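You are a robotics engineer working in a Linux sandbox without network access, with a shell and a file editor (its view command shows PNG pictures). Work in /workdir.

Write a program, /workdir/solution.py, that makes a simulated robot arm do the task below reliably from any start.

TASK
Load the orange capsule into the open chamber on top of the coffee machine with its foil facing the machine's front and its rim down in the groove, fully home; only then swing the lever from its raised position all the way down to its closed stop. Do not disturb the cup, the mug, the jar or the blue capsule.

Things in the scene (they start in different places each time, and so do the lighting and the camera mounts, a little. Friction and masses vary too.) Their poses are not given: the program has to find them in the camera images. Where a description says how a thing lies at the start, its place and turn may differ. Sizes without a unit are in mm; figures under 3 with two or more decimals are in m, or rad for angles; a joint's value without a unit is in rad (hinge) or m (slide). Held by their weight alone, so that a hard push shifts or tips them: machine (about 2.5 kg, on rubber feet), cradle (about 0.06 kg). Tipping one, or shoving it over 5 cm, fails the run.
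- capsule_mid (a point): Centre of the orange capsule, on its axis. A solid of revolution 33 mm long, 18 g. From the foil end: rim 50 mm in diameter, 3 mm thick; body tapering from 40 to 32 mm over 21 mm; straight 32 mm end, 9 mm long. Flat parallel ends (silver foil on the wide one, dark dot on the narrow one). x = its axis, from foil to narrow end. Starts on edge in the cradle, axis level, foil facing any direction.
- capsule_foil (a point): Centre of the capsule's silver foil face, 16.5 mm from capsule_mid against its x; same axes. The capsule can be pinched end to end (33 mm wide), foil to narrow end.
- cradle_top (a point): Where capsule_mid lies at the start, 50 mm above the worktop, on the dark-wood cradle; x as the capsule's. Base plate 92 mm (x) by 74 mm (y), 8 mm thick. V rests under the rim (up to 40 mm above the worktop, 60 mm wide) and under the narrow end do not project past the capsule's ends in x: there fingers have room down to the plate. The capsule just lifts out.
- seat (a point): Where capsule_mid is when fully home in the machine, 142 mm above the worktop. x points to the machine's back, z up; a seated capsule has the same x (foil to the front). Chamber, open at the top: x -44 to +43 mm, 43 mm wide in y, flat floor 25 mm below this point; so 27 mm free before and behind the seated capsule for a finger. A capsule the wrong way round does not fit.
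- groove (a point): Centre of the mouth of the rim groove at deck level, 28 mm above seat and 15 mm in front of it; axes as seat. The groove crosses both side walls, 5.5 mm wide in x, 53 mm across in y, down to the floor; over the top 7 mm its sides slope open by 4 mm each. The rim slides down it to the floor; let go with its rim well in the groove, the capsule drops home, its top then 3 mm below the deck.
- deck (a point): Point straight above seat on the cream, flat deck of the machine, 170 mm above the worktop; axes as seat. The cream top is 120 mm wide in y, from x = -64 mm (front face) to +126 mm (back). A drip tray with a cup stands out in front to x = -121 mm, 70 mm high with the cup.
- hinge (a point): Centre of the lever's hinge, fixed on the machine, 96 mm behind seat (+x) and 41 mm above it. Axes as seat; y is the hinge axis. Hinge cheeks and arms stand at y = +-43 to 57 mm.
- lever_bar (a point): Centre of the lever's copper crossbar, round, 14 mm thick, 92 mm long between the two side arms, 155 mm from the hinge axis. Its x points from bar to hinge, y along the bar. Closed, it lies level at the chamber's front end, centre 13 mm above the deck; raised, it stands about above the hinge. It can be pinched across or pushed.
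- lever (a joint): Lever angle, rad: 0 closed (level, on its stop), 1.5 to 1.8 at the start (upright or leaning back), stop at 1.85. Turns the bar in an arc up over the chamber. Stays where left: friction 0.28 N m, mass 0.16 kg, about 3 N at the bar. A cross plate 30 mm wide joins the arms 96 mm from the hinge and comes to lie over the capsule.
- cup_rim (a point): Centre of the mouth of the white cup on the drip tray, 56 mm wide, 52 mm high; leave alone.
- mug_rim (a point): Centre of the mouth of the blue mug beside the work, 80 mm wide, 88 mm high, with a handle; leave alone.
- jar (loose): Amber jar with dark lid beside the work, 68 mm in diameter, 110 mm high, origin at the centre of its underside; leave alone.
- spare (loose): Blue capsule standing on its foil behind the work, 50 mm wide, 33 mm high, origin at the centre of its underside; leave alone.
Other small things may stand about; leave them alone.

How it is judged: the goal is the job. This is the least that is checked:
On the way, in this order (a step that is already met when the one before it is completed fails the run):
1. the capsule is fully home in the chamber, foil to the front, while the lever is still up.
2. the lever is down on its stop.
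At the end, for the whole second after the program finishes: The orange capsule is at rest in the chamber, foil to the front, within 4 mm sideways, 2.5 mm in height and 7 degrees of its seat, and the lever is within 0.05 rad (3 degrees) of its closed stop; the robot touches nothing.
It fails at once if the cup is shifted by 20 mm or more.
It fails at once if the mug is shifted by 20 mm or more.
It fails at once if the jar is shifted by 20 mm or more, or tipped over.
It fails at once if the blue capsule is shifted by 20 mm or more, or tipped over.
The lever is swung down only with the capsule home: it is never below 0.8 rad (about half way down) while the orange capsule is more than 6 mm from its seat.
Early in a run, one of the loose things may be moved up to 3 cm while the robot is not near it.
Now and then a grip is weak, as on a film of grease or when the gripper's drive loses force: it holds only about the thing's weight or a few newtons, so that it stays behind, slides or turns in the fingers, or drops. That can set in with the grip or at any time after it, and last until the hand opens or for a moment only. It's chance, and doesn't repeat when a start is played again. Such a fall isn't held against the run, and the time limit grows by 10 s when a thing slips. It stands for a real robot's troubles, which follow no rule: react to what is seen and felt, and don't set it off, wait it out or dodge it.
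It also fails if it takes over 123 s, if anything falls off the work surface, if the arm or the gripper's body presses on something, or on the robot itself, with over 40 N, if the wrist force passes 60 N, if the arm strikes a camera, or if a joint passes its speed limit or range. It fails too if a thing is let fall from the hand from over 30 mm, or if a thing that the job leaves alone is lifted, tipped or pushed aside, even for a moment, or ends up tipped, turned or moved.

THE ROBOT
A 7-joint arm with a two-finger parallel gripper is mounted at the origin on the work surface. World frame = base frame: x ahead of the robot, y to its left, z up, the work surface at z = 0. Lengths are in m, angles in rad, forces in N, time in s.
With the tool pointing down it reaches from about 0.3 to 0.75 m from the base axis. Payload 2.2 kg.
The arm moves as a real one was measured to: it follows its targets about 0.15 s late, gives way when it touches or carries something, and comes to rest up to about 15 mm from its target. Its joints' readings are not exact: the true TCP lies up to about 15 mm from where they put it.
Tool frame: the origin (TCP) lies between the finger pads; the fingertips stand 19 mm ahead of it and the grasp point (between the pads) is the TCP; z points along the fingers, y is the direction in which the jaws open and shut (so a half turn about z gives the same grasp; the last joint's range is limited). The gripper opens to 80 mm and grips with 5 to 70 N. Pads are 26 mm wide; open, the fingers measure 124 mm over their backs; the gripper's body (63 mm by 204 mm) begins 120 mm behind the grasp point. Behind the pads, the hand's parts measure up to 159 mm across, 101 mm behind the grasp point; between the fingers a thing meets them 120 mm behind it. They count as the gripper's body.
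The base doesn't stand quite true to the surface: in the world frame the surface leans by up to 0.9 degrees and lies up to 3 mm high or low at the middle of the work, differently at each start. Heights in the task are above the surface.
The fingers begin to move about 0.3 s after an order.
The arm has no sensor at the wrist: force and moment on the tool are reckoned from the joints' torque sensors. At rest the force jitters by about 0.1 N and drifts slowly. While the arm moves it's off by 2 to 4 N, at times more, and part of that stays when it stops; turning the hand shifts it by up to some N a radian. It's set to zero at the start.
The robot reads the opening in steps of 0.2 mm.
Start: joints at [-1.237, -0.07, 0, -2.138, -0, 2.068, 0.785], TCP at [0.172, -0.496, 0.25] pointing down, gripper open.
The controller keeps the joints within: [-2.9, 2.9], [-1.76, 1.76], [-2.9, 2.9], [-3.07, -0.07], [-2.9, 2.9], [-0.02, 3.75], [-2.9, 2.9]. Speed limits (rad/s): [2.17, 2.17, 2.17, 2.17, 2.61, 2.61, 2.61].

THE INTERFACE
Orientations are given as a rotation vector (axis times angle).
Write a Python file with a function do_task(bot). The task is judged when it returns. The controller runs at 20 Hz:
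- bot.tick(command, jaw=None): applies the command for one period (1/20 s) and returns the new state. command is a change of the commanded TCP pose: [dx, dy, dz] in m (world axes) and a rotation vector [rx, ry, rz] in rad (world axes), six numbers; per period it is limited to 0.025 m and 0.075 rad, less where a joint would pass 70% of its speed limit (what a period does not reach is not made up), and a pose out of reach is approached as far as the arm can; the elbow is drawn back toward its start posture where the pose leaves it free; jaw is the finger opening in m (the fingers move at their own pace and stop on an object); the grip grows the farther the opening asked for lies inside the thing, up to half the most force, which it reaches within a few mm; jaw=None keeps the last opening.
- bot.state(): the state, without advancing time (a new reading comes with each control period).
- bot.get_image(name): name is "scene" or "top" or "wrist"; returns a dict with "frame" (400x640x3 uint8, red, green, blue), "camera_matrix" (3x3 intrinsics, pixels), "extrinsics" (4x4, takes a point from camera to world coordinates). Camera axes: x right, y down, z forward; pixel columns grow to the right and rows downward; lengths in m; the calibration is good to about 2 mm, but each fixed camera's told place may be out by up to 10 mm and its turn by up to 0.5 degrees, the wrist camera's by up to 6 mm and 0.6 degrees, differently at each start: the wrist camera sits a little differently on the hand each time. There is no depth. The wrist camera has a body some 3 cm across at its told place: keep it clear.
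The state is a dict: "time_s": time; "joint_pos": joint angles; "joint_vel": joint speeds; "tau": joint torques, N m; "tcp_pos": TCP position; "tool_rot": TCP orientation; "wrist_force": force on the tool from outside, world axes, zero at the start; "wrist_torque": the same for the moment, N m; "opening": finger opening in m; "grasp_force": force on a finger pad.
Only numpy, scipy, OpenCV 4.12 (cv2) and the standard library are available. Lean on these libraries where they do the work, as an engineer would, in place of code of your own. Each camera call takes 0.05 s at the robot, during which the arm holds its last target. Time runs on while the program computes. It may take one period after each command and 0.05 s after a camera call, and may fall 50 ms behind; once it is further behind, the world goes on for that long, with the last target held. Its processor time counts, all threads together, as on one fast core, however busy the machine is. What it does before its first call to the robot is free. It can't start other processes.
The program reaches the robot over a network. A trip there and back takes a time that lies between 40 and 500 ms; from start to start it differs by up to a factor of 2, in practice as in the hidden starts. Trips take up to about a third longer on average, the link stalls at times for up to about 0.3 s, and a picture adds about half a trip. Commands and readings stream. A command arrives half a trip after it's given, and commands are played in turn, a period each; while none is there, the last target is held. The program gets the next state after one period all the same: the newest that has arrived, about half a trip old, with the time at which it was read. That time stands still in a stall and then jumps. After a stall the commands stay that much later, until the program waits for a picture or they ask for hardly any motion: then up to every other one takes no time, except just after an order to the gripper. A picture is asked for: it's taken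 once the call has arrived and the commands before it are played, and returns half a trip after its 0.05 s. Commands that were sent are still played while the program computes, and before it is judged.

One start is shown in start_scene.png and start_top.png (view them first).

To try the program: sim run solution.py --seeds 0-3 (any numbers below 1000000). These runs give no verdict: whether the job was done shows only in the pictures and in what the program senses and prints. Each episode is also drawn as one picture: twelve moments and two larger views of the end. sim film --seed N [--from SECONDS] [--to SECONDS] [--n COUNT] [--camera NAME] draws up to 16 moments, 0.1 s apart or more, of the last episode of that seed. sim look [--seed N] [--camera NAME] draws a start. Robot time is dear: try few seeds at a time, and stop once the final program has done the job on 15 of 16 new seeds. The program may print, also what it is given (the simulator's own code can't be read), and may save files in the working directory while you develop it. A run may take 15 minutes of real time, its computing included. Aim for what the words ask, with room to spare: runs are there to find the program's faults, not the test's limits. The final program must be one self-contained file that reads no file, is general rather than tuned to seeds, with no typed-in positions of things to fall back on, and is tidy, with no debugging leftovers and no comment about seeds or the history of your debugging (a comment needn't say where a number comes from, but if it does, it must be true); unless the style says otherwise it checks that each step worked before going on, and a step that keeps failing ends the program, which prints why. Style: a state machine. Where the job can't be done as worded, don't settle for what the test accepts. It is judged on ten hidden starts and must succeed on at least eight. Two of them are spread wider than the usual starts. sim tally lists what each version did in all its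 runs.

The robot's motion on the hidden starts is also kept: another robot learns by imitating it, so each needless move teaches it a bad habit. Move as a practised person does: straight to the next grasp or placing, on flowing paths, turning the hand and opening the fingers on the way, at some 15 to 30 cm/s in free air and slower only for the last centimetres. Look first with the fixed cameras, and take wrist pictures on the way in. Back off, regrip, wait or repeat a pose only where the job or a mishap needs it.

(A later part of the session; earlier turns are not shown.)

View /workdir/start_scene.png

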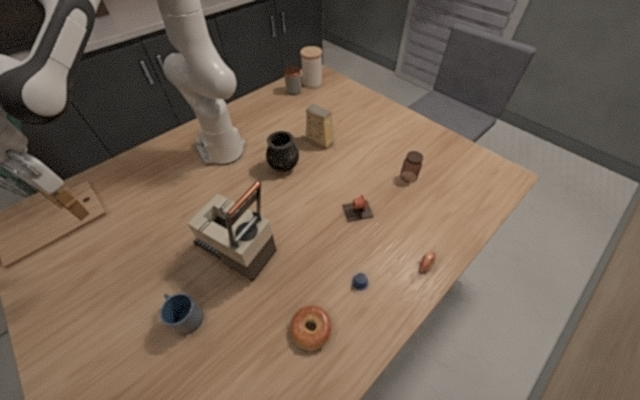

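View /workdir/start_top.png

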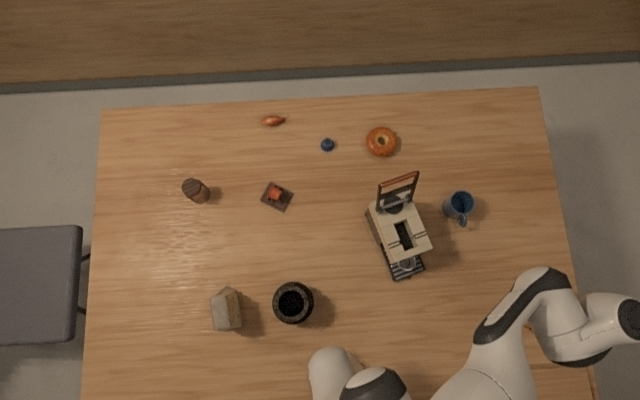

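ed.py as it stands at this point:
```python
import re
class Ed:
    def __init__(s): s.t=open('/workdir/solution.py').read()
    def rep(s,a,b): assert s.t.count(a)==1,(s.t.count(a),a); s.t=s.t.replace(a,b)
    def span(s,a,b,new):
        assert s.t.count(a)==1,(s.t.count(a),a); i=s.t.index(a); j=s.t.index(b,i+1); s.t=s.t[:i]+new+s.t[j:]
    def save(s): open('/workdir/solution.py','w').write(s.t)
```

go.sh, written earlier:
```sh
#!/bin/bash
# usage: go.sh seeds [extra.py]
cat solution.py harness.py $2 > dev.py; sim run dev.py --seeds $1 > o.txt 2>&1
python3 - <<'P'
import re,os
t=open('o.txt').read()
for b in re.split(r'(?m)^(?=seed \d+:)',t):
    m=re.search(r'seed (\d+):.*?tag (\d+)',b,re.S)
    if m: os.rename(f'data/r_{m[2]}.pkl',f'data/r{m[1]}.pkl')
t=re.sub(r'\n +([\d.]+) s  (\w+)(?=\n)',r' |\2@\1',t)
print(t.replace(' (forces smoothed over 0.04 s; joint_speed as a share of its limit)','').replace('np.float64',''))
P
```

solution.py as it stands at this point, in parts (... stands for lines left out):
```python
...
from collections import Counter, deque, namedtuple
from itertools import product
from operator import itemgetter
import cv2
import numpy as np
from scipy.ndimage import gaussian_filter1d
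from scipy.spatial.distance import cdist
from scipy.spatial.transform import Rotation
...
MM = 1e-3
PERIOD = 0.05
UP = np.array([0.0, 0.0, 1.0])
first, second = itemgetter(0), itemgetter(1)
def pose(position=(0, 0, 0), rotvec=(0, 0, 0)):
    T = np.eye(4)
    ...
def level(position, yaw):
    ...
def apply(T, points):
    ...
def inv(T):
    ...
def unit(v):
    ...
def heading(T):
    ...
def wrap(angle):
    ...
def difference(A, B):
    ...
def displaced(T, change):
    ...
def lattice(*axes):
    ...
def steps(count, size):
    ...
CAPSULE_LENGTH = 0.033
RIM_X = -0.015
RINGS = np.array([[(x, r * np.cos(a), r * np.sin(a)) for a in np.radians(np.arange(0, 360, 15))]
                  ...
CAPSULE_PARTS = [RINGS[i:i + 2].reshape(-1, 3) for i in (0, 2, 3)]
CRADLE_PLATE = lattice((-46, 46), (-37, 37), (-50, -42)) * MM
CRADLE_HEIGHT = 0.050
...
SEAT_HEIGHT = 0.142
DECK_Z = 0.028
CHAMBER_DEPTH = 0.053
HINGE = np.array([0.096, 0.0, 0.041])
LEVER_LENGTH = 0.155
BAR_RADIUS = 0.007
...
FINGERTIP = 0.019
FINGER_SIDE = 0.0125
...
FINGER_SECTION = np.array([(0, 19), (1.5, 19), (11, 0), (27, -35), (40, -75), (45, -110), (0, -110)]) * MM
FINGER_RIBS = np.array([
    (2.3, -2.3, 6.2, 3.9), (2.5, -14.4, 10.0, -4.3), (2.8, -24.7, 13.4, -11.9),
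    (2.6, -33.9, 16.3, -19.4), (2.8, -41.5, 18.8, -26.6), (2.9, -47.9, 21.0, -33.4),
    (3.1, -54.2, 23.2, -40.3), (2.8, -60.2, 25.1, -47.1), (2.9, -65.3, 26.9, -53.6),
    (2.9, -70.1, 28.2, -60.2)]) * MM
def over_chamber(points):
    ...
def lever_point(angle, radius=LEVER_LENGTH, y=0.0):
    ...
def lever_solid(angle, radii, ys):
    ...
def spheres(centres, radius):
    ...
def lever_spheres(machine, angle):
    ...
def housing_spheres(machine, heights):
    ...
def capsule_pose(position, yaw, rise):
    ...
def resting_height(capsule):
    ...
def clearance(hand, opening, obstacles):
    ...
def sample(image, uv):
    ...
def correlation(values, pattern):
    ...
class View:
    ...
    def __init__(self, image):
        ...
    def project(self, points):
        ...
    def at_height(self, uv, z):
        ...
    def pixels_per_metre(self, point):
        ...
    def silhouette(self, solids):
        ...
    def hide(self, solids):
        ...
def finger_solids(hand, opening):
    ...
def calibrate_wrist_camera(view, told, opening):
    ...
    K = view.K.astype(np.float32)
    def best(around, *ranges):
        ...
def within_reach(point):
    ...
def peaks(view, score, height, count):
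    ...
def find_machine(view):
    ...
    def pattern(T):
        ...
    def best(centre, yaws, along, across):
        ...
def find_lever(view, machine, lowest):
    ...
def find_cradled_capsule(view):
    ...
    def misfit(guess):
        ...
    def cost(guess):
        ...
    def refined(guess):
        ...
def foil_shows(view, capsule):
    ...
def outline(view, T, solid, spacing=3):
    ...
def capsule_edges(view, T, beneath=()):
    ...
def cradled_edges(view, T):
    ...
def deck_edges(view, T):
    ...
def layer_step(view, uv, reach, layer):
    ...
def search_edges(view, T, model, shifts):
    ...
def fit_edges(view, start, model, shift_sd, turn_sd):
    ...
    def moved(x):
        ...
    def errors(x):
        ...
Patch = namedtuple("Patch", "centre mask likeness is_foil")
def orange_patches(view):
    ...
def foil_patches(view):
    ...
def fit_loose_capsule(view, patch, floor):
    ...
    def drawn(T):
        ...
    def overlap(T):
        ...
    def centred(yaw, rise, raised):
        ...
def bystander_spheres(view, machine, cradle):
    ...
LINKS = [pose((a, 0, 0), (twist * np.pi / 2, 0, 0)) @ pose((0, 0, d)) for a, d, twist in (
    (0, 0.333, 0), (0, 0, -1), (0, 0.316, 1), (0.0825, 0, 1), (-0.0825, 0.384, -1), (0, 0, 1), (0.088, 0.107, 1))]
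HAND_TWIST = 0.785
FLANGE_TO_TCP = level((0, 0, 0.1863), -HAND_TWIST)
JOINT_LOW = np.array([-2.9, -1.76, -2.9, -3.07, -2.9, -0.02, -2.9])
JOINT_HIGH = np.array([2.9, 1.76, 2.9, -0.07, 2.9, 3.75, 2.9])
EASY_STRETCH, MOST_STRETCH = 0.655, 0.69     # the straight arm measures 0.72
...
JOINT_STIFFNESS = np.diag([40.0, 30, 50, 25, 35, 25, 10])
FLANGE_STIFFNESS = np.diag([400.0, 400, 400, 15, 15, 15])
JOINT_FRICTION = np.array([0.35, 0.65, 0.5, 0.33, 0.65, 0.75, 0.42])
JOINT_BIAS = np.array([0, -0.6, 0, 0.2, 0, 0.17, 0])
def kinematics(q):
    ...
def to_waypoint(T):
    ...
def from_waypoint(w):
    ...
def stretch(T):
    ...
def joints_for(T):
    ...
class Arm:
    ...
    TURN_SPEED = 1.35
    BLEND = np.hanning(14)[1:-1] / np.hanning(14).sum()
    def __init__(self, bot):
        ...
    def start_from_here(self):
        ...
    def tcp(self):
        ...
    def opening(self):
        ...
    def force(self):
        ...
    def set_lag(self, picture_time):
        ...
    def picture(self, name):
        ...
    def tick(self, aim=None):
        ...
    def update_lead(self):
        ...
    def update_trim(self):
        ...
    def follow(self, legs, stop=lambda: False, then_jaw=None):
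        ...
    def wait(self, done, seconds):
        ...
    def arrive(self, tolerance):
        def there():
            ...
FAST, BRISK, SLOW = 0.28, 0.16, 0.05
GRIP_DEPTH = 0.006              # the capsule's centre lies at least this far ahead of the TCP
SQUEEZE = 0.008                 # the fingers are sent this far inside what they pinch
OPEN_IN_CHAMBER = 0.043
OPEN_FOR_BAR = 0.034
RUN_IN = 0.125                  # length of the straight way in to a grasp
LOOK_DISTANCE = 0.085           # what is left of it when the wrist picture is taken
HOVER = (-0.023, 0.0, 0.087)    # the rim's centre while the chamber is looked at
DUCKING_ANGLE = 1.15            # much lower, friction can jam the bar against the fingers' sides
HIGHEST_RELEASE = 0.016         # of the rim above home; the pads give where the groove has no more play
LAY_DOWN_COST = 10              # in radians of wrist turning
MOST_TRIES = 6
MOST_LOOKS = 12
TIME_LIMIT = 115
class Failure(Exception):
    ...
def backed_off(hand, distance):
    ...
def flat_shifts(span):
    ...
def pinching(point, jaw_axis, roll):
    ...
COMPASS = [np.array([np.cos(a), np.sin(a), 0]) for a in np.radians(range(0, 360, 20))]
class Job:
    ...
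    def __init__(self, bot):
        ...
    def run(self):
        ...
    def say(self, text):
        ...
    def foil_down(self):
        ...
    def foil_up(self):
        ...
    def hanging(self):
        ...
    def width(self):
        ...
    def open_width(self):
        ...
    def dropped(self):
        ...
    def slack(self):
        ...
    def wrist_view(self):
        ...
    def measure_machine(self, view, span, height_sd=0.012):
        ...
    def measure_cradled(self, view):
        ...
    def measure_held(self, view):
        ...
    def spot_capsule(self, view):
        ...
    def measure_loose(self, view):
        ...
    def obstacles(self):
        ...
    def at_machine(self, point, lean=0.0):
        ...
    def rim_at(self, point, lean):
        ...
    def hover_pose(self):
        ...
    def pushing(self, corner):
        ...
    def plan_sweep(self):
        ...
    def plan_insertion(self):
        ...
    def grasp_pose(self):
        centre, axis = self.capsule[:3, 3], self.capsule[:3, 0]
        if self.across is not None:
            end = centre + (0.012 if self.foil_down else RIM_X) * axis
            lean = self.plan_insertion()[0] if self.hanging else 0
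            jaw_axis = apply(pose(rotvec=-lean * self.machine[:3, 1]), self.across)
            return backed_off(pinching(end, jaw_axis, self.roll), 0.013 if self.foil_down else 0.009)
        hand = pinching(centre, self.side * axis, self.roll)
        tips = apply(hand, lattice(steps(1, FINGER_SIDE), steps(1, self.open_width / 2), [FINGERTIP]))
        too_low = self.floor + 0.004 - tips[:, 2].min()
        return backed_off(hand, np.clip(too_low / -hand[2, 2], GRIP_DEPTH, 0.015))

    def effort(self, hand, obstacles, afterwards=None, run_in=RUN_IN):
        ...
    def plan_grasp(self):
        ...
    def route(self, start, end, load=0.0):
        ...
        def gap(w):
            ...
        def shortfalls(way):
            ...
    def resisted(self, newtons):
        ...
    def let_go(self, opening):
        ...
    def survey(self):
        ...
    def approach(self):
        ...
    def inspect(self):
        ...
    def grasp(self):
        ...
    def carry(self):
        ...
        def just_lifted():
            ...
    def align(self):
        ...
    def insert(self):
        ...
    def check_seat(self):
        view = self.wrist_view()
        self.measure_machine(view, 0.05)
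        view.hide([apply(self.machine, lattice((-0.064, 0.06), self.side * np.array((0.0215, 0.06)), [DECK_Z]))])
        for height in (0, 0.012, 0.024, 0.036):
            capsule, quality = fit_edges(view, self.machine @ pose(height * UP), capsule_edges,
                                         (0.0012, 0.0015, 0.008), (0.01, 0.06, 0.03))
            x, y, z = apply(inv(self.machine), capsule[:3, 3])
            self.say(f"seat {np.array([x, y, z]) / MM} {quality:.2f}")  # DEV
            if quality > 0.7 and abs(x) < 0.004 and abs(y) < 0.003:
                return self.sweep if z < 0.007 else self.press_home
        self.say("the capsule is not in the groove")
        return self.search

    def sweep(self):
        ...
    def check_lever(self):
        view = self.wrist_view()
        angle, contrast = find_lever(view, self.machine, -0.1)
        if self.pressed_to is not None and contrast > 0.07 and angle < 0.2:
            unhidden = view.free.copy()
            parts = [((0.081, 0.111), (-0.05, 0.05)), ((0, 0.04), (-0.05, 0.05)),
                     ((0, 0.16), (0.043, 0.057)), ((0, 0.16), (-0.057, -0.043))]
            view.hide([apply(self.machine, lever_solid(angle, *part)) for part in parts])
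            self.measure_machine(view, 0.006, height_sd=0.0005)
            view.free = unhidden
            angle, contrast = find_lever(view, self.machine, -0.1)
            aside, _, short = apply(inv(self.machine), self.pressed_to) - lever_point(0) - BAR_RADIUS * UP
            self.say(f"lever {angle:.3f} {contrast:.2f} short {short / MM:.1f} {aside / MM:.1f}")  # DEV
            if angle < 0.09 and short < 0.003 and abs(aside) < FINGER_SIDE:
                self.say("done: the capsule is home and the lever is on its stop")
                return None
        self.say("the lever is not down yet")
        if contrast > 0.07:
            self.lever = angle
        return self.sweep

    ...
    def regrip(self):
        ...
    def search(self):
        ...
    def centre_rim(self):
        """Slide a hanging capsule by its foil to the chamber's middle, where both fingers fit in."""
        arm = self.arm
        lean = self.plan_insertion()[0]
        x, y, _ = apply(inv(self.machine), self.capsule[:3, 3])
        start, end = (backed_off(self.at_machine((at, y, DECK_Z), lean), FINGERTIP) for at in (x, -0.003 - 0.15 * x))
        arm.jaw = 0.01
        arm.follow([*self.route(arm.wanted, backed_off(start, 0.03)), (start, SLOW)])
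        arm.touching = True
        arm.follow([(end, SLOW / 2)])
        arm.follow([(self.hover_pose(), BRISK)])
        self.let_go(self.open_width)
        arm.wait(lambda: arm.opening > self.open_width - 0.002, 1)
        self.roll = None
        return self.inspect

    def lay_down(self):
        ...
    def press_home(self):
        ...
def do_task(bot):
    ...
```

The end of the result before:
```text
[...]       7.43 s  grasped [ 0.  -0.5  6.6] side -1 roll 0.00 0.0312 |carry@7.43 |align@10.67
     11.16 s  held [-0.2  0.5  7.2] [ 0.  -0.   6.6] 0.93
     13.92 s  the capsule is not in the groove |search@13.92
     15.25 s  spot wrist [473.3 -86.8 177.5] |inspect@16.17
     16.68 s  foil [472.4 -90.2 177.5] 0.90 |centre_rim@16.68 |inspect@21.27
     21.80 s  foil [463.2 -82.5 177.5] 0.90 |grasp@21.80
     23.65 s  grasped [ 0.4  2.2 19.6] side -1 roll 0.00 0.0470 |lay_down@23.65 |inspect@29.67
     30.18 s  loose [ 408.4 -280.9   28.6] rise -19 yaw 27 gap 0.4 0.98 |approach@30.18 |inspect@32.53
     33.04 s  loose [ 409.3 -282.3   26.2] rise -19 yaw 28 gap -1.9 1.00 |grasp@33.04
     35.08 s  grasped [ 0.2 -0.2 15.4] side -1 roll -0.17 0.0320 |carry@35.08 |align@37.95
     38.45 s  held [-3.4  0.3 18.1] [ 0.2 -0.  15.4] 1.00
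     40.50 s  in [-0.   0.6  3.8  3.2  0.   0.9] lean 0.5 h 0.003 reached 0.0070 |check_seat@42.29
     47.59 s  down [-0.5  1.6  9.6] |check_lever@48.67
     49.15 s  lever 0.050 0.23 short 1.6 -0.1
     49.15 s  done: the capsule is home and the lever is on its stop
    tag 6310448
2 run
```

```bash
cd /workdir; python3 - <<'E'
from ed import *
e=Ed()
e.rep("        start, end = (backed_off(self.at_machine((at, y, DECK_Z), lean), FINGERTIP) for at in (x, -0.003 - 0.15 * x))","        start, end = (backed_off(self.at_machine((at, y, DECK_Z - 0.003), lean), FINGERTIP)\n                      for at in (x, -0.002 - 0.15 * x))")
e.rep("GRIP_DEPTH, 0.015))","GRIP_DEPTH, 0.013))")
e.rep("                return self.sweep if z < 0.007","                self.say(f\"the capsule is in the groove, by eye {z / MM:+.0f} mm from home\")\n                return self.sweep if z < 0.007")
e.rep('self.say("done: the capsule is home and the lever is on its stop")','self.say(f"done: the lever was felt to meet its stop, by eye at {angle:.2f} rad")')
open('solution_dev.py','w').write(e.t)
e.t=''.join(l for l in e.t.splitlines(True) if '# DEV' not in l)
e.save()
E
./go.sh 27 x.py | grep -v drawn; awk 'length>118{print FILENAME": "FNR}' solution.py; wc -l solution.py; sed -n '/^# -* arm/,$p' solution.py | head -c 27000
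```

```bash
cd /workdir; sed -n '/# ---- states$/,$p' solution.py
```

```text
seed 27: ran (49.24 s, 0.7 s of it while the program computed)
  peaks: {'wrist_N': 14.61, 'joint_speed': 0.5}
  printed: |survey@0.00 |approach@0.92 |inspect@3.29 |grasp@3.88 |carry@5.98 |align@8.30 |insert@8.97 |check_seat@11.18
     11.79 s  the capsule is not in the groove |search@11.79 |inspect@14.12 |centre_rim@14.68 |inspect@19.22 |grasp@19.80 |lay_down@21.69 |inspect@27.51 |approach@28.08 |inspect@30.59 |grasp@31.17 |carry@33.29 |align@35.62 |insert@36.34 |check_seat@40.59
     41.29 s  the capsule is in the groove, by eye +6 mm from home |sweep@41.29 |check_lever@47.13
     47.72 s  done: the lever was felt to meet its stop, by eye at 0.04 rad
    tag 5974790
1 run

solution.py: 1093
solution.py: 1323
1357 solution.py
# ---------------------------------------------------------------- arm

LINKS = [pose((a, 0, 0), (twist * np.pi / 2, 0, 0)) @ pose((0, 0, d)) for a, d, twist in (
    (0, 0.333, 0), (0, 0, -1), (0, 0.316, 1), (0.0825, 0, 1), (-0.0825, 0.384, -1), (0, 0, 1), (0.088, 0.107, 1))]
HAND_TWIST = 0.785
FLANGE_TO_TCP = level((0, 0, 0.1863), -HAND_TWIST)
JOINT_LOW = np.array([-2.9, -1.76, -2.9, -3.07, -2.9, -0.02, -2.9])
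JOINT_HIGH = np.array([2.9, 1.76, 2.9, -0.07, 2.9, 3.75, 2.9])
EASY_STRETCH, MOST_STRETCH = 0.655, 0.69     # the straight arm measures 0.72
# Approximate model of how the arm gives: springs at the joints and at the flange, and dry friction.
JOINT_STIFFNESS = np.diag([40.0, 30, 50, 25, 35, 25, 10])
FLANGE_STIFFNESS = np.diag([400.0, 400, 400, 15, 15, 15])
JOINT_FRICTION = np.array([0.35, 0.65, 0.5, 0.33, 0.65, 0.75, 0.42])
JOINT_BIAS = np.array([0, -0.6, 0, 0.2, 0, 0.17, 0])


def kinematics(q):
    """TCP pose, and the Jacobians at the TCP and at the flange."""
    frames = [np.eye(4)]
    for link, angle in zip(LINKS, q):
        frames.append(frames[-1] @ link @ level((0, 0, 0), angle))
    tcp = frames[-1] @ FLANGE_TO_TCP
    axes, origins = np.array(frames[1:])[:, :3, 2:].transpose(2, 0, 1)
    return tcp, *(np.vstack([np.cross(axes, at - origins).T, axes.T]) for at in (tcp[:3, 3], origins[-1]))


def to_waypoint(T):
    """Position, lean (x, y) and the yaw that the last joint can reach: fit to interpolate."""
    axis = np.cross(-UP, T[:3, 2])
    lean = axis / np.sinc(np.arccos(np.clip(-T[2, 2], -1, 1)) / np.pi)
    middle = np.arctan2(T[1, 3], T[0, 3]) + HAND_TWIST
    return np.r_[T[:3, 3], lean[:2], middle + wrap(heading(pose(rotvec=-lean) @ T) - middle)]


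def from_waypoint(w):
    return pose(w[:3], (w[3], w[4], 0)) @ level((0, 0, 0), w[5]) @ np.diag([1.0, -1, -1, 1])


def stretch(T):
    """About how far the wrist is from the shoulder at a TCP pose."""
    along = T[:3, 2]
    outward = T[:3, 3] * (1, 1, 0)
    wrist = T[:3, 3] - 0.2933 * along - 0.088 * unit(outward - along * (outward @ along))
    return np.linalg.norm(wrist - 0.333 * UP)


def joints_for(T):
    """Joint angles for a TCP pose with the elbow upright; None if it is out of range."""
    if stretch(T) > MOST_STRETCH:
        return None
    bearing = np.arctan2(T[1, 3], T[0, 3])
    q = np.array([bearing, 0, 0, -2.1, 0, 2.1, bearing + HAND_TWIST - to_waypoint(T)[5]])
    for _ in range(12):
        tcp, J, _ = kinematics(q)
        error = difference(T, tcp)
        if np.linalg.norm(error) < 2e-3:
            return q if np.all((q > JOINT_LOW + 0.09) & (q < JOINT_HIGH - 0.09)) else None
        q += np.insert(np.linalg.solve(np.delete(J, 2, 1), error), 2, 0).clip(-0.5, 0.5)
    return None


class Arm:
    """Smooth moves that end where they should in spite of friction and of the link's delay."""

    TURN_SPEED = 1.35
    BLEND = np.hanning(14)[1:-1] / np.hanning(14).sum()

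    def __init__(self, bot):
        self.bot = bot
        self.state = bot.state()
        self.lag = 8                # periods from a command to the reading of its effect
        self.touching = False       # errors are then no cause for trimming
        self.jaw = None             # opening to order with the next command
        self.start_from_here()

    def start_from_here(self):
        self.sent = self.wanted = self.tcp
        self.q = np.array(self.state["joint_pos"], float)    # joints of the wanted pose
        self.aims = deque([to_waypoint(self.tcp)] * len(self.BLEND), len(self.BLEND))
        self.past = deque([self.wanted] * 30, 30)            # wanted poses, newest first
        self.sliding = np.zeros(7)
        self.lead = np.zeros(6)
        self.trim = np.zeros(6)

    @property
    def tcp(self):
        return pose(self.state["tcp_pos"], self.state["tool_rot"])

    @property
    def opening(self):
        return self.state["opening"]

    @property
    def force(self):
        return np.array(self.state["wrist_force"])

    def set_lag(self, picture_time):
        """A picture takes a period and one and a half trips; the arm itself is 0.15 s or so late."""
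        trip = (picture_time - PERIOD) / 1.5
        self.lag = int(np.clip(round((trip + 0.18) / PERIOD), 4, 16))

    def picture(self, name):
        image = self.bot.get_image(name)
        self.state = self.bot.state()
        self.past.extendleft([self.wanted] * (self.lag - 2))
        if not self.arrive(0.025):          # the controller has cut a move short
            self.start_from_here()
        return View(image)

    def tick(self, aim=None):
        self.aims.append(self.aims[-1] if aim is None else aim)
        self.wanted = from_waypoint(self.BLEND @ np.array(self.aims))
        self.past.appendleft(self.wanted)
        self.update_lead()
        self.update_trim()
        command = difference(displaced(self.wanted, self.lead + self.trim), self.sent)
        command /= max(1, np.linalg.norm(command[:3]) / 0.024, np.linalg.norm(command[3:]) / 0.073)
        self.sent = displaced(self.sent, command)
        self.state = self.bot.tick(command.tolist(), self.jaw)
        self.jaw = None

    def update_lead(self):
        """Lead the target by as much as it takes to overcome each moving joint's friction."""
        tcp, J, flange_J = kinematics(self.q)
        inverse = np.linalg.pinv(J)
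        move = inverse @ difference(self.wanted, tcp) - 0.035 * self.q[2] * (np.eye(7) - inverse @ J)[2]
        self.q += move
        self.sliding = (self.sliding + move / 0.002).clip(-1, 1)
        stiffness = JOINT_STIFFNESS + flange_J.T @ FLANGE_STIFFNESS @ flange_J
        self.lead += 0.5 * (J @ np.linalg.solve(stiffness, JOINT_FRICTION * self.sliding + JOINT_BIAS) - self.lead)

    def update_trim(self):
        """Integrate the error that the delay can't explain, chiefly while moving slowly."""
        newer, older = (difference(self.past[self.lag + k], self.tcp) for k in (-3, 3))
        travel = newer - older
        weighted = travel * (1, 1, 1, 0.04, 0.04, 0.04)
        span = travel @ weighted
        error = older + travel * np.clip(-(older @ weighted) / (span + 1e-12), 0, 1)
        if not self.touching:
            gain = 0.55 / self.lag / (1 + span / 0.03 ** 2)
            limit = np.repeat((0.02, 0.1), 3)
            self.trim = (self.trim + gain * error.clip(-limit / 3, limit / 3)).clip(-limit, limit)

    def follow(self, legs, stop=lambda: False, then_jaw=None):
        """Pass through (pose, speed) legs, rounding the corners; the fingers start for then_jaw
        on arrival. Brakes and returns False as soon as stop() is true."""
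        points, times = [self.aims[-1]], [0.0]
        for target, speed in legs:
            start, end = points[-1], to_waypoint(target)
            change = end - start
            swing = np.arctan2(end[1], end[0]) - np.arctan2(start[1], start[0])
            turn = max(abs(change[5]), 0.9 * abs(change[5] - swing)) + 1.2 * np.linalg.norm(change[3:5])
            points.append(end)
            times.append(times[-1] + max(np.linalg.norm(change[:3]) / speed, turn / self.TURN_SPEED, 1e-3))
        stopped = False
        for t in np.arange(PERIOD, times[-1] + PERIOD, PERIOD):
            stopped = stop()
            if stopped:
                break
            self.tick(np.array([np.interp(t, times, axis) for axis in np.transpose(points)]))
        for remaining in range(len(self.BLEND) - 1, 0, -1):
            if remaining == 3 and not stopped:
                self.jaw = then_jaw
            self.tick()
        return not stopped

    def wait(self, done, seconds):
        for _ in range(round(seconds / PERIOD)):
            if done():
                break
            self.tick()
        return done()

    def arrive(self, tolerance):
        def there():
            shift, turn = np.linalg.norm(difference(self.wanted, self.tcp).reshape(2, 3), axis=1)
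            return shift < tolerance and turn < 0.1

        return self.wait(there, self.lag * PERIOD + 0.4)


# ---------------------------------------------------------------- the job

FAST, BRISK, SLOW = 0.28, 0.16, 0.05
GRIP_DEPTH = 0.006              # the capsule's centre lies at least this far ahead of the TCP
SQUEEZE = 0.008                 # the fingers are sent this far inside what they pinch
OPEN_IN_CHAMBER = 0.043
OPEN_FOR_BAR = 0.034
RUN_IN = 0.125                  # length of the straight way in to a grasp
LOOK_DISTANCE = 0.085           # what is left of it when the wrist picture is taken
HOVER = (-0.023, 0.0, 0.087)    # the rim's centre while the chamber is looked at
DUCKING_ANGLE = 1.15            # much lower, friction can jam the bar against the fingers' sides
HIGHEST_RELEASE = 0.016         # of the rim above home; the pads give where the groove has no more play
LAY_DOWN_COST = 10              # in radians of wrist turning
MOST_TRIES = 6
MOST_LOOKS = 12
TIME_LIMIT = 115


class Failure(Exception):
    """The job can't go on."""


def backed_off(hand, distance):
    return hand @ pose((0, 0, -distance))


def flat_shifts(span):
    return lattice(*[steps(round(span / 0.003), 0.003)] * 2, [0])


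def pinching(point, jaw_axis, roll):
    """Hand pose with its y along jaw_axis, rolled about it from as nearly down as can be."""
    z = unit(jaw_axis * jaw_axis[2] - UP)
    hand = pose(point)
    hand[:3, :3] = np.c_[np.cross(jaw_axis, z), jaw_axis, z]
    return hand @ pose(rotvec=(0, roll, 0))


COMPASS = [np.array([np.cos(a), np.sin(a), 0]) for a in np.radians(range(0, 360, 20))]


class Job:
    """A state machine: each state is a method that returns the next one.

    survey > approach > inspect > grasp > carry > align > insert > check_seat > sweep > check_lever
    After a mishap: regrip (grip slack), search (capsule lost), lay_down (held in a way that
    can't go in), centre_rim (fallen into the chamber foil up), press_home (stuck high in the groove).
    """

    def __init__(self, bot):
        self.arm = Arm(bot)
        self.home = self.arm.tcp
        self.visits = Counter()
        self.previous = None
        self.told_mount = self.mount = None      # the wrist camera on the hand: as told, as measured
        self.machine = self.cradle = self.capsule = self.lever = self.bystanders = None
        self.floor = 0.0                         # height of the surface under the capsule
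        self.side = 1                            # +1 if tool y runs along the capsule's x, else -1
        self.across = None                       # tool y if the capsule can't be pinched end to end
        self.roll = None                         # about tool y at the grasp; None until planned
        self.held = np.array([0, 0, GRIP_DEPTH])     # the capsule's centre in the tool frame
        self.pressed_to = None                   # where the fingertips met the lever's stop

    def run(self):
        state = self.survey
        while state:
            name = state.__name__
            self.visits[name] += 1
            if self.visits[name] > (MOST_LOOKS if state in (self.approach, self.inspect) else MOST_TRIES):
                raise Failure(f"'{name}' keeps having to be repeated")
            if self.arm.state["time_s"] > TIME_LIMIT:
                raise Failure(f"out of time before '{name}'")
            self.say(name)
            state, self.previous = state(), state

    def say(self, text):
        print(f"{self.arm.state['time_s']:6.2f} s  {text}")

    # ---- sensing

    @property
    def foil_down(self):
        return self.capsule[2, 0] > 0.8

    @property
    def foil_up(self):
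        return self.capsule[2, 0] < -0.8

    @property
    def hanging(self):
        """Foil up in the chamber, with its rim on the deck."""
        return self.foil_up and over_chamber(apply(inv(self.machine), self.capsule[:3, 3]))

    @property
    def width(self):
        """Of the capsule where it is pinched: end to end, across the narrow end or across the rim."""
        if self.across is None:
            return CAPSULE_LENGTH
        return 0.032 if self.foil_down else 0.048       # the thin rim sinks into the pads

    @property
    def open_width(self):
        """Less room is left in the chamber, and along a sloping capsule to keep a finger off the floor."""
        tight = self.hanging or (self.across is None and abs(self.capsule[2, 0]) > 0.15)
        return self.width + (0.018 if tight else 0.028)

    def dropped(self):
        return self.slack() and self.arm.opening < self.width - 0.6 * SQUEEZE

    def slack(self):
        return self.arm.state["grasp_force"] < 2

    def wrist_view(self):
        view = self.arm.picture("wrist")
        hand = view.camera @ inv(self.told_mount)
        view.camera = hand @ self.mount
        view.hide(finger_solids(hand, self.arm.opening))
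        return view

    def measure_machine(self, view, span, height_sd=0.012):
        start = search_edges(view, self.machine, deck_edges, flat_shifts(span))
        start = level(start[:3, 3], heading(start))
        machine, quality = fit_edges(view, start, deck_edges, (0.012, 0.012, height_sd), (0.01, 0.01, 0.1))
        if quality > 0.6:
            self.machine = machine
        return quality > 0.6

    def measure_cradled(self, view):
        start = search_edges(view, self.cradle, cradled_edges, flat_shifts(0.06))
        fits = []
        for flip in (0, np.pi):
            both, _ = fit_edges(view, start @ level((0, 0, 0), flip), cradled_edges,
                                (0.02, 0.02, 0.01), (0.01, 0.01, 0.2))
            fits.append(fit_edges(view, both, capsule_edges, (0.002, 0.002, 0.0005), (0.01, 0.01, 0.01)))
        capsule, quality = max(fits, key=second)
        return capsule if quality > 0.7 else None

    def measure_held(self, view):
        """Update where the capsule sits between the fingers; it may have slid."""
        hand = view.camera @ inv(self.mount)
        sideways = np.outer(steps(8, 2 * MM), hand[:3, 0])
        fits = []
        for slid in (0, 0.01, 0.02, -0.01):
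            start = hand @ level(self.held + slid * UP, self.side * np.pi / 2)
            fits.append(fit_edges(view, search_edges(view, start, capsule_edges, sideways), capsule_edges,
                                  (0.0005, 0.01, 0.01), (0.01, 0.01, 0.01)))
            if fits[-1][1] > 0.85:
                break
        capsule, quality = max(fits, key=second)
        if quality > 0.55:
            self.held = apply(inv(hand), capsule[:3, 3]) * (1, 0, 1)
            view.hide([apply(capsule, part) for part in CAPSULE_PARTS])
        return quality > 0.55

    def spot_capsule(self, view):
        """(Patch, position, floor height) of the likeliest capsule in any camera's view, or None."""
        bar = [lever_solid(self.lever + d, (0.135, 0.175), (-0.07, 0.07)) for d in steps(2, 0.07)]
        cup = lattice((-0.125, -0.064), (-0.032, 0.032), [0.07 - SEAT_HEIGHT])
        top = lattice((-0.064, 0.126), (-0.06, 0.06), [DECK_Z])
        view.hide([apply(self.machine, solid) for solid in bar])
        view.free[view.silhouette([apply(self.machine, cup)]) > view.silhouette([apply(self.machine, top)])] = 0
        worktop, deck = self.cradle[2, 3] - CRADLE_HEIGHT, self.machine[2, 3] + DECK_Z
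        spots = []
        for patch in orange_patches(view) + foil_patches(view):
            on_deck = apply(inv(self.machine), view.at_height(patch.centre, deck + 0.01))
            floor = deck if -0.064 < on_deck[0] < 0.1 and abs(on_deck[1]) < 0.06 else worktop
            foil_height = 0.003 if over_chamber(on_deck) else CAPSULE_LENGTH
            point = view.at_height(patch.centre, floor + (foil_height if patch.is_foil else 0.02))
            size = np.sqrt(patch.mask.sum()) / view.pixels_per_metre(point)
            is_new = floor == deck or cdist([point], self.bystanders[:, :3]).min(initial=1) > 0.03
            if is_new and (0.02 if patch.is_foil else 0.012) < size < 0.055 and within_reach(point):
                spots.append((patch.likeness * min(size, 0.03), (patch, point, floor)))
        return max(spots, key=first)[1] if spots else None

    def measure_loose(self, view):
        spot = self.spot_capsule(view)
        if spot is None:
            return None
        patch, point, self.floor = spot
        if patch.is_foil:
            return capsule_pose(point - CAPSULE_LENGTH / 2 * UP, 0, -np.pi / 2)
        capsule, quality = fit_loose_capsule(view, patch, self.floor)
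        return capsule if quality > 0.5 else None

    # ---- planning

    def obstacles(self):
        """The usual ways pass above all but the machine's top; those after a mishap may not."""
        found = [lever_spheres(self.machine, self.lever), housing_spheres(self.machine, (DECK_Z, -0.01))]
        if self.visits["search"] or self.visits["lay_down"]:
            tray = lattice((-0.12, -0.1, -0.08), steps(2, 0.025), np.array((0.02, 0.065)) - SEAT_HEIGHT)
            found += [housing_spheres(self.machine, (-0.05, -0.09, -0.125)),
                      spheres(apply(self.machine, tray), 0.005), self.bystanders]
        return np.vstack(found)

    def at_machine(self, point, lean=0.0):
        """Hand pose at a point of the machine, jaws along its x, leaning to its front."""
        return self.machine @ pose(point, (0, -lean, 0)) @ from_waypoint((0, 0, 0, 0, 0, self.side * np.pi / 2))

    def rim_at(self, point, lean):
        return self.at_machine(point, lean) @ pose(-self.held - (0, self.side * RIM_X, 0))

    def hover_pose(self):
        return self.rim_at(HOVER, self.plan_insertion()[0])

    def pushing(self, corner):
        """Hand pose, jaws along the bar, with the fingertips' front corners at a point of the machine.
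        It leans to the front as far as it takes to keep the elbow well bent."""
        to_tcp = from_waypoint((FINGER_SIDE, 0, FINGERTIP, 0, 0, 0))
        for lean in np.radians(range(0, 46, 2)):
            hand = self.machine @ pose(corner, (0, -lean, 0)) @ to_tcp
            if stretch(hand) < EASY_STRETCH:
                return hand
        raise Failure("the lever is out of reach")

    def plan_sweep(self):
        """Way of the fingertips' front corners: the fingers' sides draw the bar forward on the level
        until it ducks under them, then the tips press it down along its arc."""
        ducking = DUCKING_ANGLE - 0.05 * (self.visits["sweep"] - 1)      # reach deeper after a miss
        angles = np.linspace(np.clip(self.lever, 0.05, ducking), 0, 16)
        overlap = np.interp(angles, (0.65, ducking), (FINGER_SIDE, 0.003))
        return lever_point(angles) + BAR_RADIUS * UP - np.outer(overlap, (1, 0, 0))

    def plan_insertion(self):
        """The least lean at which the hand clears the lever, and the height above home
        at which the rim, leaning so, has used up its play in the groove."""
        lever = lever_spheres(self.machine, self.lever)
        for lean in np.radians(np.arange(0.5, 11, 0.5)):
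            engaged = 0.0024 / np.tan(lean)
            height = 0.003 if engaged > 0.026 else min(0.034 - engaged, HIGHEST_RELEASE)
            hand = self.rim_at((RIM_X, 0, height), lean)
            if all(clearance(backed_off(hand, d), OPEN_IN_CHAMBER, lever) > 0.005 for d in (0, 0.03)):
                break
        return lean, height

    def grasp_pose(self):
        centre, axis = self.capsule[:3, 3], self.capsule[:3, 0]
        if self.across is not None:
            end = centre + (0.012 if self.foil_down else RIM_X) * axis
            lean = self.plan_insertion()[0] if self.hanging else 0
            jaw_axis = apply(pose(rotvec=-lean * self.machine[:3, 1]), self.across)
            return backed_off(pinching(end, jaw_axis, self.roll), 0.013 if self.foil_down else 0.009)
        hand = pinching(centre, self.side * axis, self.roll)
        tips = apply(hand, lattice(steps(1, FINGER_SIDE), steps(1, self.open_width / 2), [FINGERTIP]))
        too_low = self.floor + 0.004 - tips[:, 2].min()
        return backed_off(hand, np.clip(too_low / -hand[2, 2], GRIP_DEPTH, 0.013))

    def effort(self, hand, obstacles, afterwards=None, run_in=RUN_IN):
        """(Cost, clearance) of a hand pose with the way in to it. Tight gaps cost, and so does
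        turning the wrist: to get there, and on to the last joint's angle afterwards."""
        gap = min(clearance(backed_off(hand, d), self.open_width, obstacles) for d in np.linspace(0, run_in, 4))
        q = joints_for(hand) if gap > -0.01 else None
        if q is None or joints_for(backed_off(hand, run_in)) is None:
            return np.inf, gap
        turning = 0.7 * np.linalg.norm(q[4:] - self.arm.q[4:])
        if afterwards is not None:
            turning += abs(afterwards - q[6])
        return turning + 400 * max(0.008 - gap, 0) + 30 * max(0.03 - gap, 0), gap

    def plan_grasp(self):
        """Choose the way round and the roll of the hand: within the joints' range at the capsule
        and at the machine, clear of everything, and with the least turning."""
        obstacles = self.obstacles()
        self.held = np.array([0, 0, GRIP_DEPTH])
        self.across = None
        options = []
        if self.foil_down:
            crosswise = product(COMPASS, (np.pi / 4, -np.pi / 4))
        elif self.foil_up:
            crosswise = product(np.outer((1, -1), self.machine[:3, 0]) if self.hanging else COMPASS, [0])
        else:
            crosswise = [(k * unit(np.cross(self.capsule[:3, 0], UP)), 0) for k in (1, -1)]
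            for self.side in (1, -1):
                at_chamber = joints_for(self.hover_pose())
                afterwards, extra = (None, LAY_DOWN_COST) if at_chamber is None else (at_chamber[6], 0)
                for self.roll in np.radians((0, 10, -10, 20, -20, 30, -30, 40, -40)):
                    cost, gap = self.effort(self.grasp_pose(), obstacles, afterwards)
                    options.append((cost + extra + 4 * abs(self.roll), self.side, None, self.roll))
                    if np.isfinite(cost) and gap > 0.008:
                        break
        for self.across, self.roll in crosswise:
            cost, _ = self.effort(self.grasp_pose(), obstacles)
            options.append((cost + 1.5 * LAY_DOWN_COST, self.side, self.across, self.roll))
        cost, self.side, self.across, self.roll = min(options, key=first)
        if not np.isfinite(cost):
            raise Failure("the hand can't get at the capsule where it lies")

    def route(self, start, end, load=0.0):
        """Legs of the shortest way from start to end on which the hand, and a load that
        reaches this far from the TCP, stay clear."""
        obstacles = self.obstacles()

        def gap(w):
            to_load = np.linalg.norm(obstacles[:, :3] - w[:3], axis=1).min() - load
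            return min(clearance(from_waypoint(w), self.arm.opening, obstacles), to_load)

        a, b = to_waypoint(start), to_waypoint(end)
        ends = [(w[:3], gap(w) - 0.004) for w in (a, b)]

        def shortfalls(way):
            for p, q in zip(way, way[1:]):
                count = int(max(np.linalg.norm((q - p)[:3]) / 0.025, np.linalg.norm((q - p)[3:]) / 0.25)) + 2
                for w in np.linspace(q, p, count):
                    yield min(0.04, *(g + 0.15 * np.linalg.norm(w[:3] - at) for at, g in ends)) - gap(w)

        ways = [np.array([a, b])]
        away = 0.05 * np.sign(apply(inv(self.machine), (a + b)[:3] / 2)[1])
        heights = self.machine[2, 3] + np.array([0.03, 0.085, 0.11, 0.15, 0.2, 0.27])
        for shares in ([0.3], [0.5], [0.7], [0.85], [0.1, 0.7], [0.5, 0.95], [0], [0, 1]):
            for height, detour in product(heights, ((0, 0), (-0.05, 0), (-0.1, 0), (0, away))):
                vias = a + np.outer(shares, b - a)
                vias[:, :3] += self.machine[:3, :2] @ detour
                vias[:, 2] = np.maximum(vias[:, 2], height)
                if not any(detour) or np.hypot(vias[:, 0], vias[:, 1]).min() > 0.3:
                    ways.append(np.vstack([a, vias, b]))
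        ways.sort(key=lambda way: np.linalg.norm(np.diff(way[:, :3], axis=0), axis=1).sum())
        for allowed in (0, 0.01):
            for way in ways:
                reachable = all(stretch(from_waypoint(w)) < MOST_STRETCH for w in way[1:-1])
                if reachable and all(short <= allowed for short in shortfalls(way)):
                    return [(from_waypoint(w), FAST) for w in way[1:]]
        raise Failure("there is no clear way for the hand")

    def resisted(self, newtons):
        """A stop condition: the upward force on the hand has grown by this much."""
        free = self.arm.force[2]
        return lambda: self.arm.force[2] - free > newtons

    def let_go(self, opening):
        arm = self.arm
        arm.jaw, closed = opening, arm.opening
        if not arm.wait(lambda: arm.opening > min(closed + 0.002, opening - 0.001), 3):
            raise Failure("the fingers don't open")
        arm.touching = False

    # ---- states

    def survey(self):
        arm = self.arm
        top = arm.picture("top")
        asked = arm.state["time_s"]
        wrist = arm.picture("wrist")
        arm.set_lag(picture_time=arm.state["time_s"] - asked)
        self.told_mount = inv(arm.tcp) @ wrist.camera
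        self.mount, match = calibrate_wrist_camera(wrist, self.told_mount, arm.opening)
        if match < 0.6:
            self.say("the fingers' ribs were not recognised: using the wrist camera's told place")
            self.mount = self.told_mount
        self.machine, score = find_machine(top)
        self.capsule = self.cradle = find_cradled_capsule(top)
        if score < 0.7 or self.capsule is None:
            self.say("the machine or the capsule was not found")
            return self.survey
        self.lever = find_lever(top, self.machine, 1.4)[0]
        self.bystanders = bystander_spheres(top, self.machine, self.cradle)
        self.plan_grasp()
        return self.approach

    def approach(self):
        self.arm.jaw = self.open_width
        hand = self.grasp_pose()
        self.arm.follow([*self.route(self.arm.wanted, backed_off(hand, RUN_IN)), (backed_off(hand, LOOK_DISTANCE), 0.2)])
        return self.inspect

    def inspect(self):
        view = self.wrist_view()
        near_cradle = np.linalg.norm((self.capsule - self.cradle)[:2, 3]) < 0.06
        capsule = self.measure_cradled(view) if near_cradle else None
        if capsule is not None:
            if not self.visits["align"]:     # the top camera's error is much the same at the machine
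                self.machine[:3, 3] += (capsule - self.cradle)[:3, 3]
            self.cradle = capsule
        else:
            capsule = self.measure_loose(view)
        if capsule is None:
            self.say("the capsule is not where it was expected")
            return self.search
        as_planned = self.roll is not None and capsule[:3, 0] @ self.capsule[:3, 0] > 0.95
        self.capsule = capsule
        if self.hanging and not -0.008 < apply(inv(self.machine), capsule[:3, 3])[0] < 0.004:
            return self.centre_r
```

```text
    # ---- states

    def survey(self):
        arm = self.arm
        top = arm.picture("top")
        asked = arm.state["time_s"]
        wrist = arm.picture("wrist")
        arm.set_lag(picture_time=arm.state["time_s"] - asked)
        self.told_mount = inv(arm.tcp) @ wrist.camera
        self.mount, match = calibrate_wrist_camera(wrist, self.told_mount, arm.opening)
        if match < 0.6:
            self.say("the fingers' ribs were not recognised: using the wrist camera's told place")
            self.mount = self.told_mount
        self.machine, score = find_machine(top)
        self.capsule = self.cradle = find_cradled_capsule(top)
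        if score < 0.7 or self.capsule is None:
            self.say("the machine or the capsule was not found")
            return self.survey
        self.lever = find_lever(top, self.machine, 1.4)[0]
        self.bystanders = bystander_spheres(top, self.machine, self.cradle)
        self.plan_grasp()
        return self.approach

    def approach(self):
        self.arm.jaw = self.open_width
        hand = self.grasp_pose()
        self.arm.follow([*self.route(self.arm.wanted, backed_off(hand, RUN_IN)), (backed_off(hand, LOOK_DISTANCE), 0.2)])
        return self.inspect

    def inspect(self):
        view = self.wrist_view()
        near_cradle = np.linalg.norm((self.capsule - self.cradle)[:2, 3]) < 0.06
        capsule = self.measure_cradled(view) if near_cradle else None
        if capsule is not None:
            if not self.visits["align"]:     # the top camera's error is much the same at the machine
                self.machine[:3, 3] += (capsule - self.cradle)[:3, 3]
            self.cradle = capsule
        else:
            capsule = self.measure_loose(view)
        if capsule is None:
            self.say("the capsule is not where it was expected")
            return self.search
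        as_planned = self.roll is not None and capsule[:3, 0] @ self.capsule[:3, 0] > 0.95
        self.capsule = capsule
        if self.hanging and not -0.008 < apply(inv(self.machine), capsule[:3, 3])[0] < 0.004:
            return self.centre_rim
        if not as_planned:
            self.plan_grasp()
        to_go = difference(backed_off(self.grasp_pose(), LOOK_DISTANCE), self.arm.wanted)
        lined_up = np.linalg.norm(to_go[:3]) < 0.07 and np.linalg.norm(to_go[3:]) < 0.35
        return self.grasp if lined_up else self.approach

    def grasp(self):
        arm = self.arm
        arm.jaw = self.open_width
        hand = self.grasp_pose()
        legs = [(backed_off(hand, 0.058), 0.2), (backed_off(hand, 0.012), BRISK), (hand, SLOW)]
        if arm.follow(legs, stop=self.resisted(12), then_jaw=self.width - SQUEEZE):
            arm.wait(lambda: arm.state["grasp_force"] > 30 or arm.opening < self.width + 0.001, 2.5)
            arm.wait(lambda: not self.slack(), 0.4)
        if self.dropped() or arm.opening > self.width + 0.005:
            self.say("the fingers did not close on the capsule")
            self.let_go(self.open_width)
            arm.follow([(backed_off(hand, LOOK_DISTANCE), BRISK)])
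            return self.inspect
        self.held = apply(inv(arm.tcp), self.capsule[:3, 3]) * (1, 0, 1)
        can_go_in = self.across is None and joints_for(self.hover_pose()) is not None
        return self.carry if can_go_in else self.lay_down

    def carry(self):
        arm = self.arm
        lifted = pose(0.06 * UP) @ self.grasp_pose()

        def just_lifted():
            return np.linalg.norm((arm.wanted - lifted)[:2, 3]) < 0.005

        legs = [(lifted, 0.2), *self.route(lifted, self.hover_pose(), load=0.032)]
        if arm.follow(legs, stop=lambda: self.dropped() or (self.slack() and just_lifted())):
            return self.align
        return self.regrip if np.linalg.norm((arm.wanted - lifted)[:3, 3]) < 0.08 else self.search

    def align(self):
        view = self.wrist_view()
        if self.dropped():
            return self.search
        if not self.measure_held(view) or abs(self.held[0]) > 0.009:     # the fingers would hit a wall
            self.say("the capsule doesn't sit squarely in the fingers")
            return self.lay_down
        if not self.measure_machine(view, 0.05):
            self.say("the chamber was not recognised")
            self.arm.follow([(backed_off(self.arm.wanted, 0.02), BRISK)])
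            return self.align
        return self.insert

    def insert(self):
        arm = self.arm
        lean, height = self.plan_insertion()
        mouth = self.rim_at((RIM_X - 0.013 * np.tan(lean), 0, 0.044), lean)
        bottom = self.rim_at((RIM_X - max(height - 0.008, 0) / 2 * np.tan(lean), 0, height), lean)
        resisted = self.resisted(9)
        arm.follow([(backed_off(mouth, 0.02), BRISK), (mouth, SLOW), (bottom, SLOW)],
                   stop=lambda: self.dropped() or resisted())
        arm.touching = True
        arm.arrive(0.004)
        reached = apply(inv(self.machine) @ arm.tcp, self.held)[2]
        stuck = reached > 0.029 and not self.dropped()
        if stuck:
            self.say("the rim did not go down the groove")
            arm.touching = False
        else:
            self.let_go(OPEN_IN_CHAMBER)
        arm.follow([(mouth, BRISK), (self.rim_at(HOVER, lean), 0.2)])
        return self.align if stuck else self.check_seat

    def check_seat(self):
        view = self.wrist_view()
        self.measure_machine(view, 0.05)
        view.hide([apply(self.machine, lattice((-0.064, 0.06), self.side * np.array((0.0215, 0.06)), [DECK_Z]))])
        for height in (0, 0.012, 0.024, 0.036):
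            capsule, quality = fit_edges(view, self.machine @ pose(height * UP), capsule_edges,
                                         (0.0012, 0.0015, 0.008), (0.01, 0.06, 0.03))
            x, y, z = apply(inv(self.machine), capsule[:3, 3])
            if quality > 0.7 and abs(x) < 0.004 and abs(y) < 0.003:
                self.say(f"the capsule is in the groove, by eye {z / MM:+.0f} mm from home")
                return self.sweep if z < 0.007 else self.press_home
        self.say("the capsule is not in the groove")
        return self.search

    def sweep(self):
        arm = self.arm
        arm.jaw = OPEN_FOR_BAR
        corners = self.plan_sweep()
        over_bar = lever_point(self.lever) + 0.035 * UP
        legs = []
        turn = to_waypoint(self.pushing(over_bar))[5] - to_waypoint(arm.wanted)[5]
        if abs(turn) > 0.5:
            legs.append((displaced(self.at_machine((-0.005, 0, 0.14)), np.r_[0, 0, 0, 0.3 * turn * UP]), FAST))
        if self.lever > 0.95:
            behind = over_bar + (0.032, 0, 0)
            legs += [(self.pushing(over_bar - (0.05, 0, 0)), FAST), (self.pushing(behind), 0.2),
                     (self.pushing(np.r_[behind[:2], corners[0, 2] - 0.005]), BRISK)]
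        else:
            legs.append((self.pushing(corners[0] + 0.03 * UP), BRISK))
        legs += [(self.pushing(corner), BRISK) for corner in corners[:-1]]
        legs.append((self.pushing(corners[-1] - 0.011 * UP), SLOW))      # past the stop, to press on it
        on_stop = self.resisted(4)
        arm.follow(legs, stop=self.resisted(20))
        arm.touching = True
        arm.wait(lambda: np.abs(arm.state["joint_vel"]).max() < 0.05, arm.lag * PERIOD + 0.4)
        if not arm.wait(on_stop, 0.3):
            arm.follow([(backed_off(arm.wanted, -0.006), SLOW)])
            arm.wait(on_stop, arm.lag * PERIOD)
        self.pressed_to = apply(arm.tcp, FINGERTIP * UP) if on_stop() else None
        arm.follow([(backed_off(arm.tcp, 0.065), BRISK)])
        arm.touching = False
        return self.check_lever

    def check_lever(self):
        view = self.wrist_view()
        angle, contrast = find_lever(view, self.machine, -0.1)
        if self.pressed_to is not None and contrast > 0.07 and angle < 0.2:
            unhidden = view.free.copy()
            parts = [((0.081, 0.111), (-0.05, 0.05)), ((0, 0.04), (-0.05, 0.05)),
                     ((0, 0.16), (0.043, 0.057)), ((0, 0.16), (-0.057, -0.043))]
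            view.hide([apply(self.machine, lever_solid(angle, *part)) for part in parts])
            self.measure_machine(view, 0.006, height_sd=0.0005)
            view.free = unhidden
            angle, contrast = find_lever(view, self.machine, -0.1)
            aside, _, short = apply(inv(self.machine), self.pressed_to) - lever_point(0) - BAR_RADIUS * UP
            if angle < 0.09 and short < 0.003 and abs(aside) < FINGER_SIDE:
                self.say(f"done: the lever was felt to meet its stop, by eye at {angle:.2f} rad")
                return None
        self.say("the lever is not down yet")
        if contrast > 0.07:
            self.lever = angle
        return self.sweep

    # ---- states after a mishap

    def regrip(self):
        """The grip went slack at the lift: set the capsule back, if it came along, and take it afresh."""
        arm = self.arm
        hand = self.grasp_pose()
        if not self.dropped():
            if not self.slack():
                return self.carry
            arm.follow([(pose(0.04 * UP) @ hand, BRISK), (hand, SLOW)], stop=self.dropped)
            arm.arrive(0.004)
        self.let_go(self.open_width)
        arm.follow([(backed_off(hand, LOOK_DISTANCE), BRISK)])
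        return self.inspect

    def search(self):
        """Find the lost capsule with any camera and bring the wrist camera over it."""
        arm = self.arm
        self.let_go(0.06)
        arm.wait(lambda: arm.opening > 0.058, 1)
        for name in ("wrist", "top", "scene"):
            spot = self.spot_capsule(self.wrist_view() if name == "wrist" else arm.picture(name))
            if spot:
                break
        else:
            self.say("the capsule is out of sight")
            between = to_waypoint(arm.wanted) * (0, 0, 0, 0, 0, 1)
            between[:3] = *(self.machine + self.cradle)[:2, 3] / 2, self.machine[2, 3] + 0.27
            arm.follow(self.route(arm.wanted, from_waypoint(between) if self.visits["search"] % 2 else self.home))
            return self.search
        patch, point, self.floor = spot
        self.capsule, self.roll = pose(point), None
        at_seat = not patch.is_foil and np.linalg.norm((point - self.machine[:3, 3])[:2]) < 0.035
        if at_seat and self.previous != self.check_seat:
            arm.follow(self.route(arm.wanted, self.hover_pose()))        # it may have dropped home
            return self.check_seat
        above = from_waypoint((*point + 0.14 * UP, 0, 0, to_waypoint(arm.wanted)[5]))
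        while stretch(above) > EASY_STRETCH:
            above[:2, 3] *= 0.98
        views = [above @ level((0, 0, 0), turn) for turn in steps(4, np.pi / 4)]
        obstacles = self.obstacles()
        arm.follow(self.route(arm.wanted, min(views, key=lambda hand: self.effort(hand, obstacles, run_in=0))))
        return self.inspect

    def centre_rim(self):
        """Slide a hanging capsule by its foil to the chamber's middle, where both fingers fit in."""
        arm = self.arm
        lean = self.plan_insertion()[0]
        x, y, _ = apply(inv(self.machine), self.capsule[:3, 3])
        start, end = (backed_off(self.at_machine((at, y, DECK_Z - 0.003), lean), FINGERTIP)
                      for at in (x, -0.002 - 0.15 * x))
        arm.jaw = 0.01
        arm.follow([*self.route(arm.wanted, backed_off(start, 0.03)), (start, SLOW)])
        arm.touching = True
        arm.follow([(end, SLOW / 2)])
        arm.follow([(self.hover_pose(), BRISK)])
        self.let_go(self.open_width)
        arm.wait(lambda: arm.opening > self.open_width - 0.002, 1)
        self.roll = None
        return self.inspect

    def lay_down(self):
        """Put the capsule on its side on a free piece of worktop, to be taken afresh end to end."""
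        arm = self.arm
        obstacles = np.vstack([self.obstacles(), spheres(apply(self.cradle, [(0, 0, -0.05)]), 0.06)])
        places = lattice(np.arange(0.3, 0.6, 0.02), np.arange(-0.4, 0.4, 0.02),
                         [self.cradle[2, 3] - CRADLE_HEIGHT + 0.029])
        places = places[abs(np.hypot(places[:, 0], places[:, 1]) - 0.5) < 0.09]
        room = (cdist(places, obstacles[:, :3]) - obstacles[:, 3]).min(1)
        place = places[(room.clip(None, 0.12) - 0.15 * cdist(places, [arm.tcp[:3, 3]])[:, 0]).argmax()]
        if self.foil_up or self.foil_down:      # tilted this far, it comes to rest on its side
            rolls, turn = np.radians((60, -60)) if self.foil_up else [-self.roll], None
        else:                                   # with its foil to the robot, it can be taken to the chamber
            rolls, turn = [0], HAND_TWIST - self.side * np.pi / 2
        hands = [pinching(place, axis, roll) @ pose(-self.held) for axis, roll in product(COMPASS, rolls)]
        cost, hand = min(((self.effort(T, obstacles, turn)[0], T) for T in hands), key=first)
        if not np.isfinite(cost):
            raise Failure("there is no room to lay the capsule down")
        lifted, above = pose(0.07 * UP) @ arm.wanted, pose(0.07 * UP) @ hand
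        legs = [(lifted, BRISK), *self.route(lifted, above, load=0.05), (pose(0.015 * UP) @ hand, BRISK), (hand, SLOW)]
        if arm.follow(legs, stop=self.dropped):
            arm.arrive(0.004)
            self.let_go(self.open_width)
            upright = from_waypoint((*place + 0.14 * UP, 0, 0, to_waypoint(hand)[5]))
            arm.follow([(backed_off(hand, 0.06), BRISK), (upright, FAST)])
            self.capsule, self.roll = pose(place), None
            return self.inspect
        return self.search

    def press_home(self):
        """Push a capsule that sticks in the groove down with the closed fingers; feel how far it goes."""
        arm = self.arm
        lean = self.plan_insertion()[0]
        top = np.array([-0.006, 0, 0.0185])          # a point on the seated capsule's body
        hand = backed_off(self.at_machine(top - 0.005 * UP, lean), FINGERTIP)
        arm.jaw = 0.0
        arm.wait(lambda: arm.opening < 0.02, 2)
        arm.follow([(backed_off(hand, 0.055), BRISK), (hand, SLOW)], stop=self.resisted(12))
        arm.touching = True
        arm.arrive(0.003)
        short = apply(inv(self.machine) @ arm.tcp, FINGERTIP * UP)[2] - top[2]
        arm.follow([(backed_off(hand, 0.04), BRISK), (self.hover_pose(), BRISK)], then_jaw=OPEN_IN_CHAMBER)
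        arm.touching = False
        if short < 0.002:
            return self.sweep
        arm.wait(lambda: arm.opening > OPEN_IN_CHAMBER - 0.002, 2)
        return self.check_seat


def do_task(bot):
    try:
        Job(bot).run()
    except Failure as failure:
        print(f"Stopped: {failure}")
```

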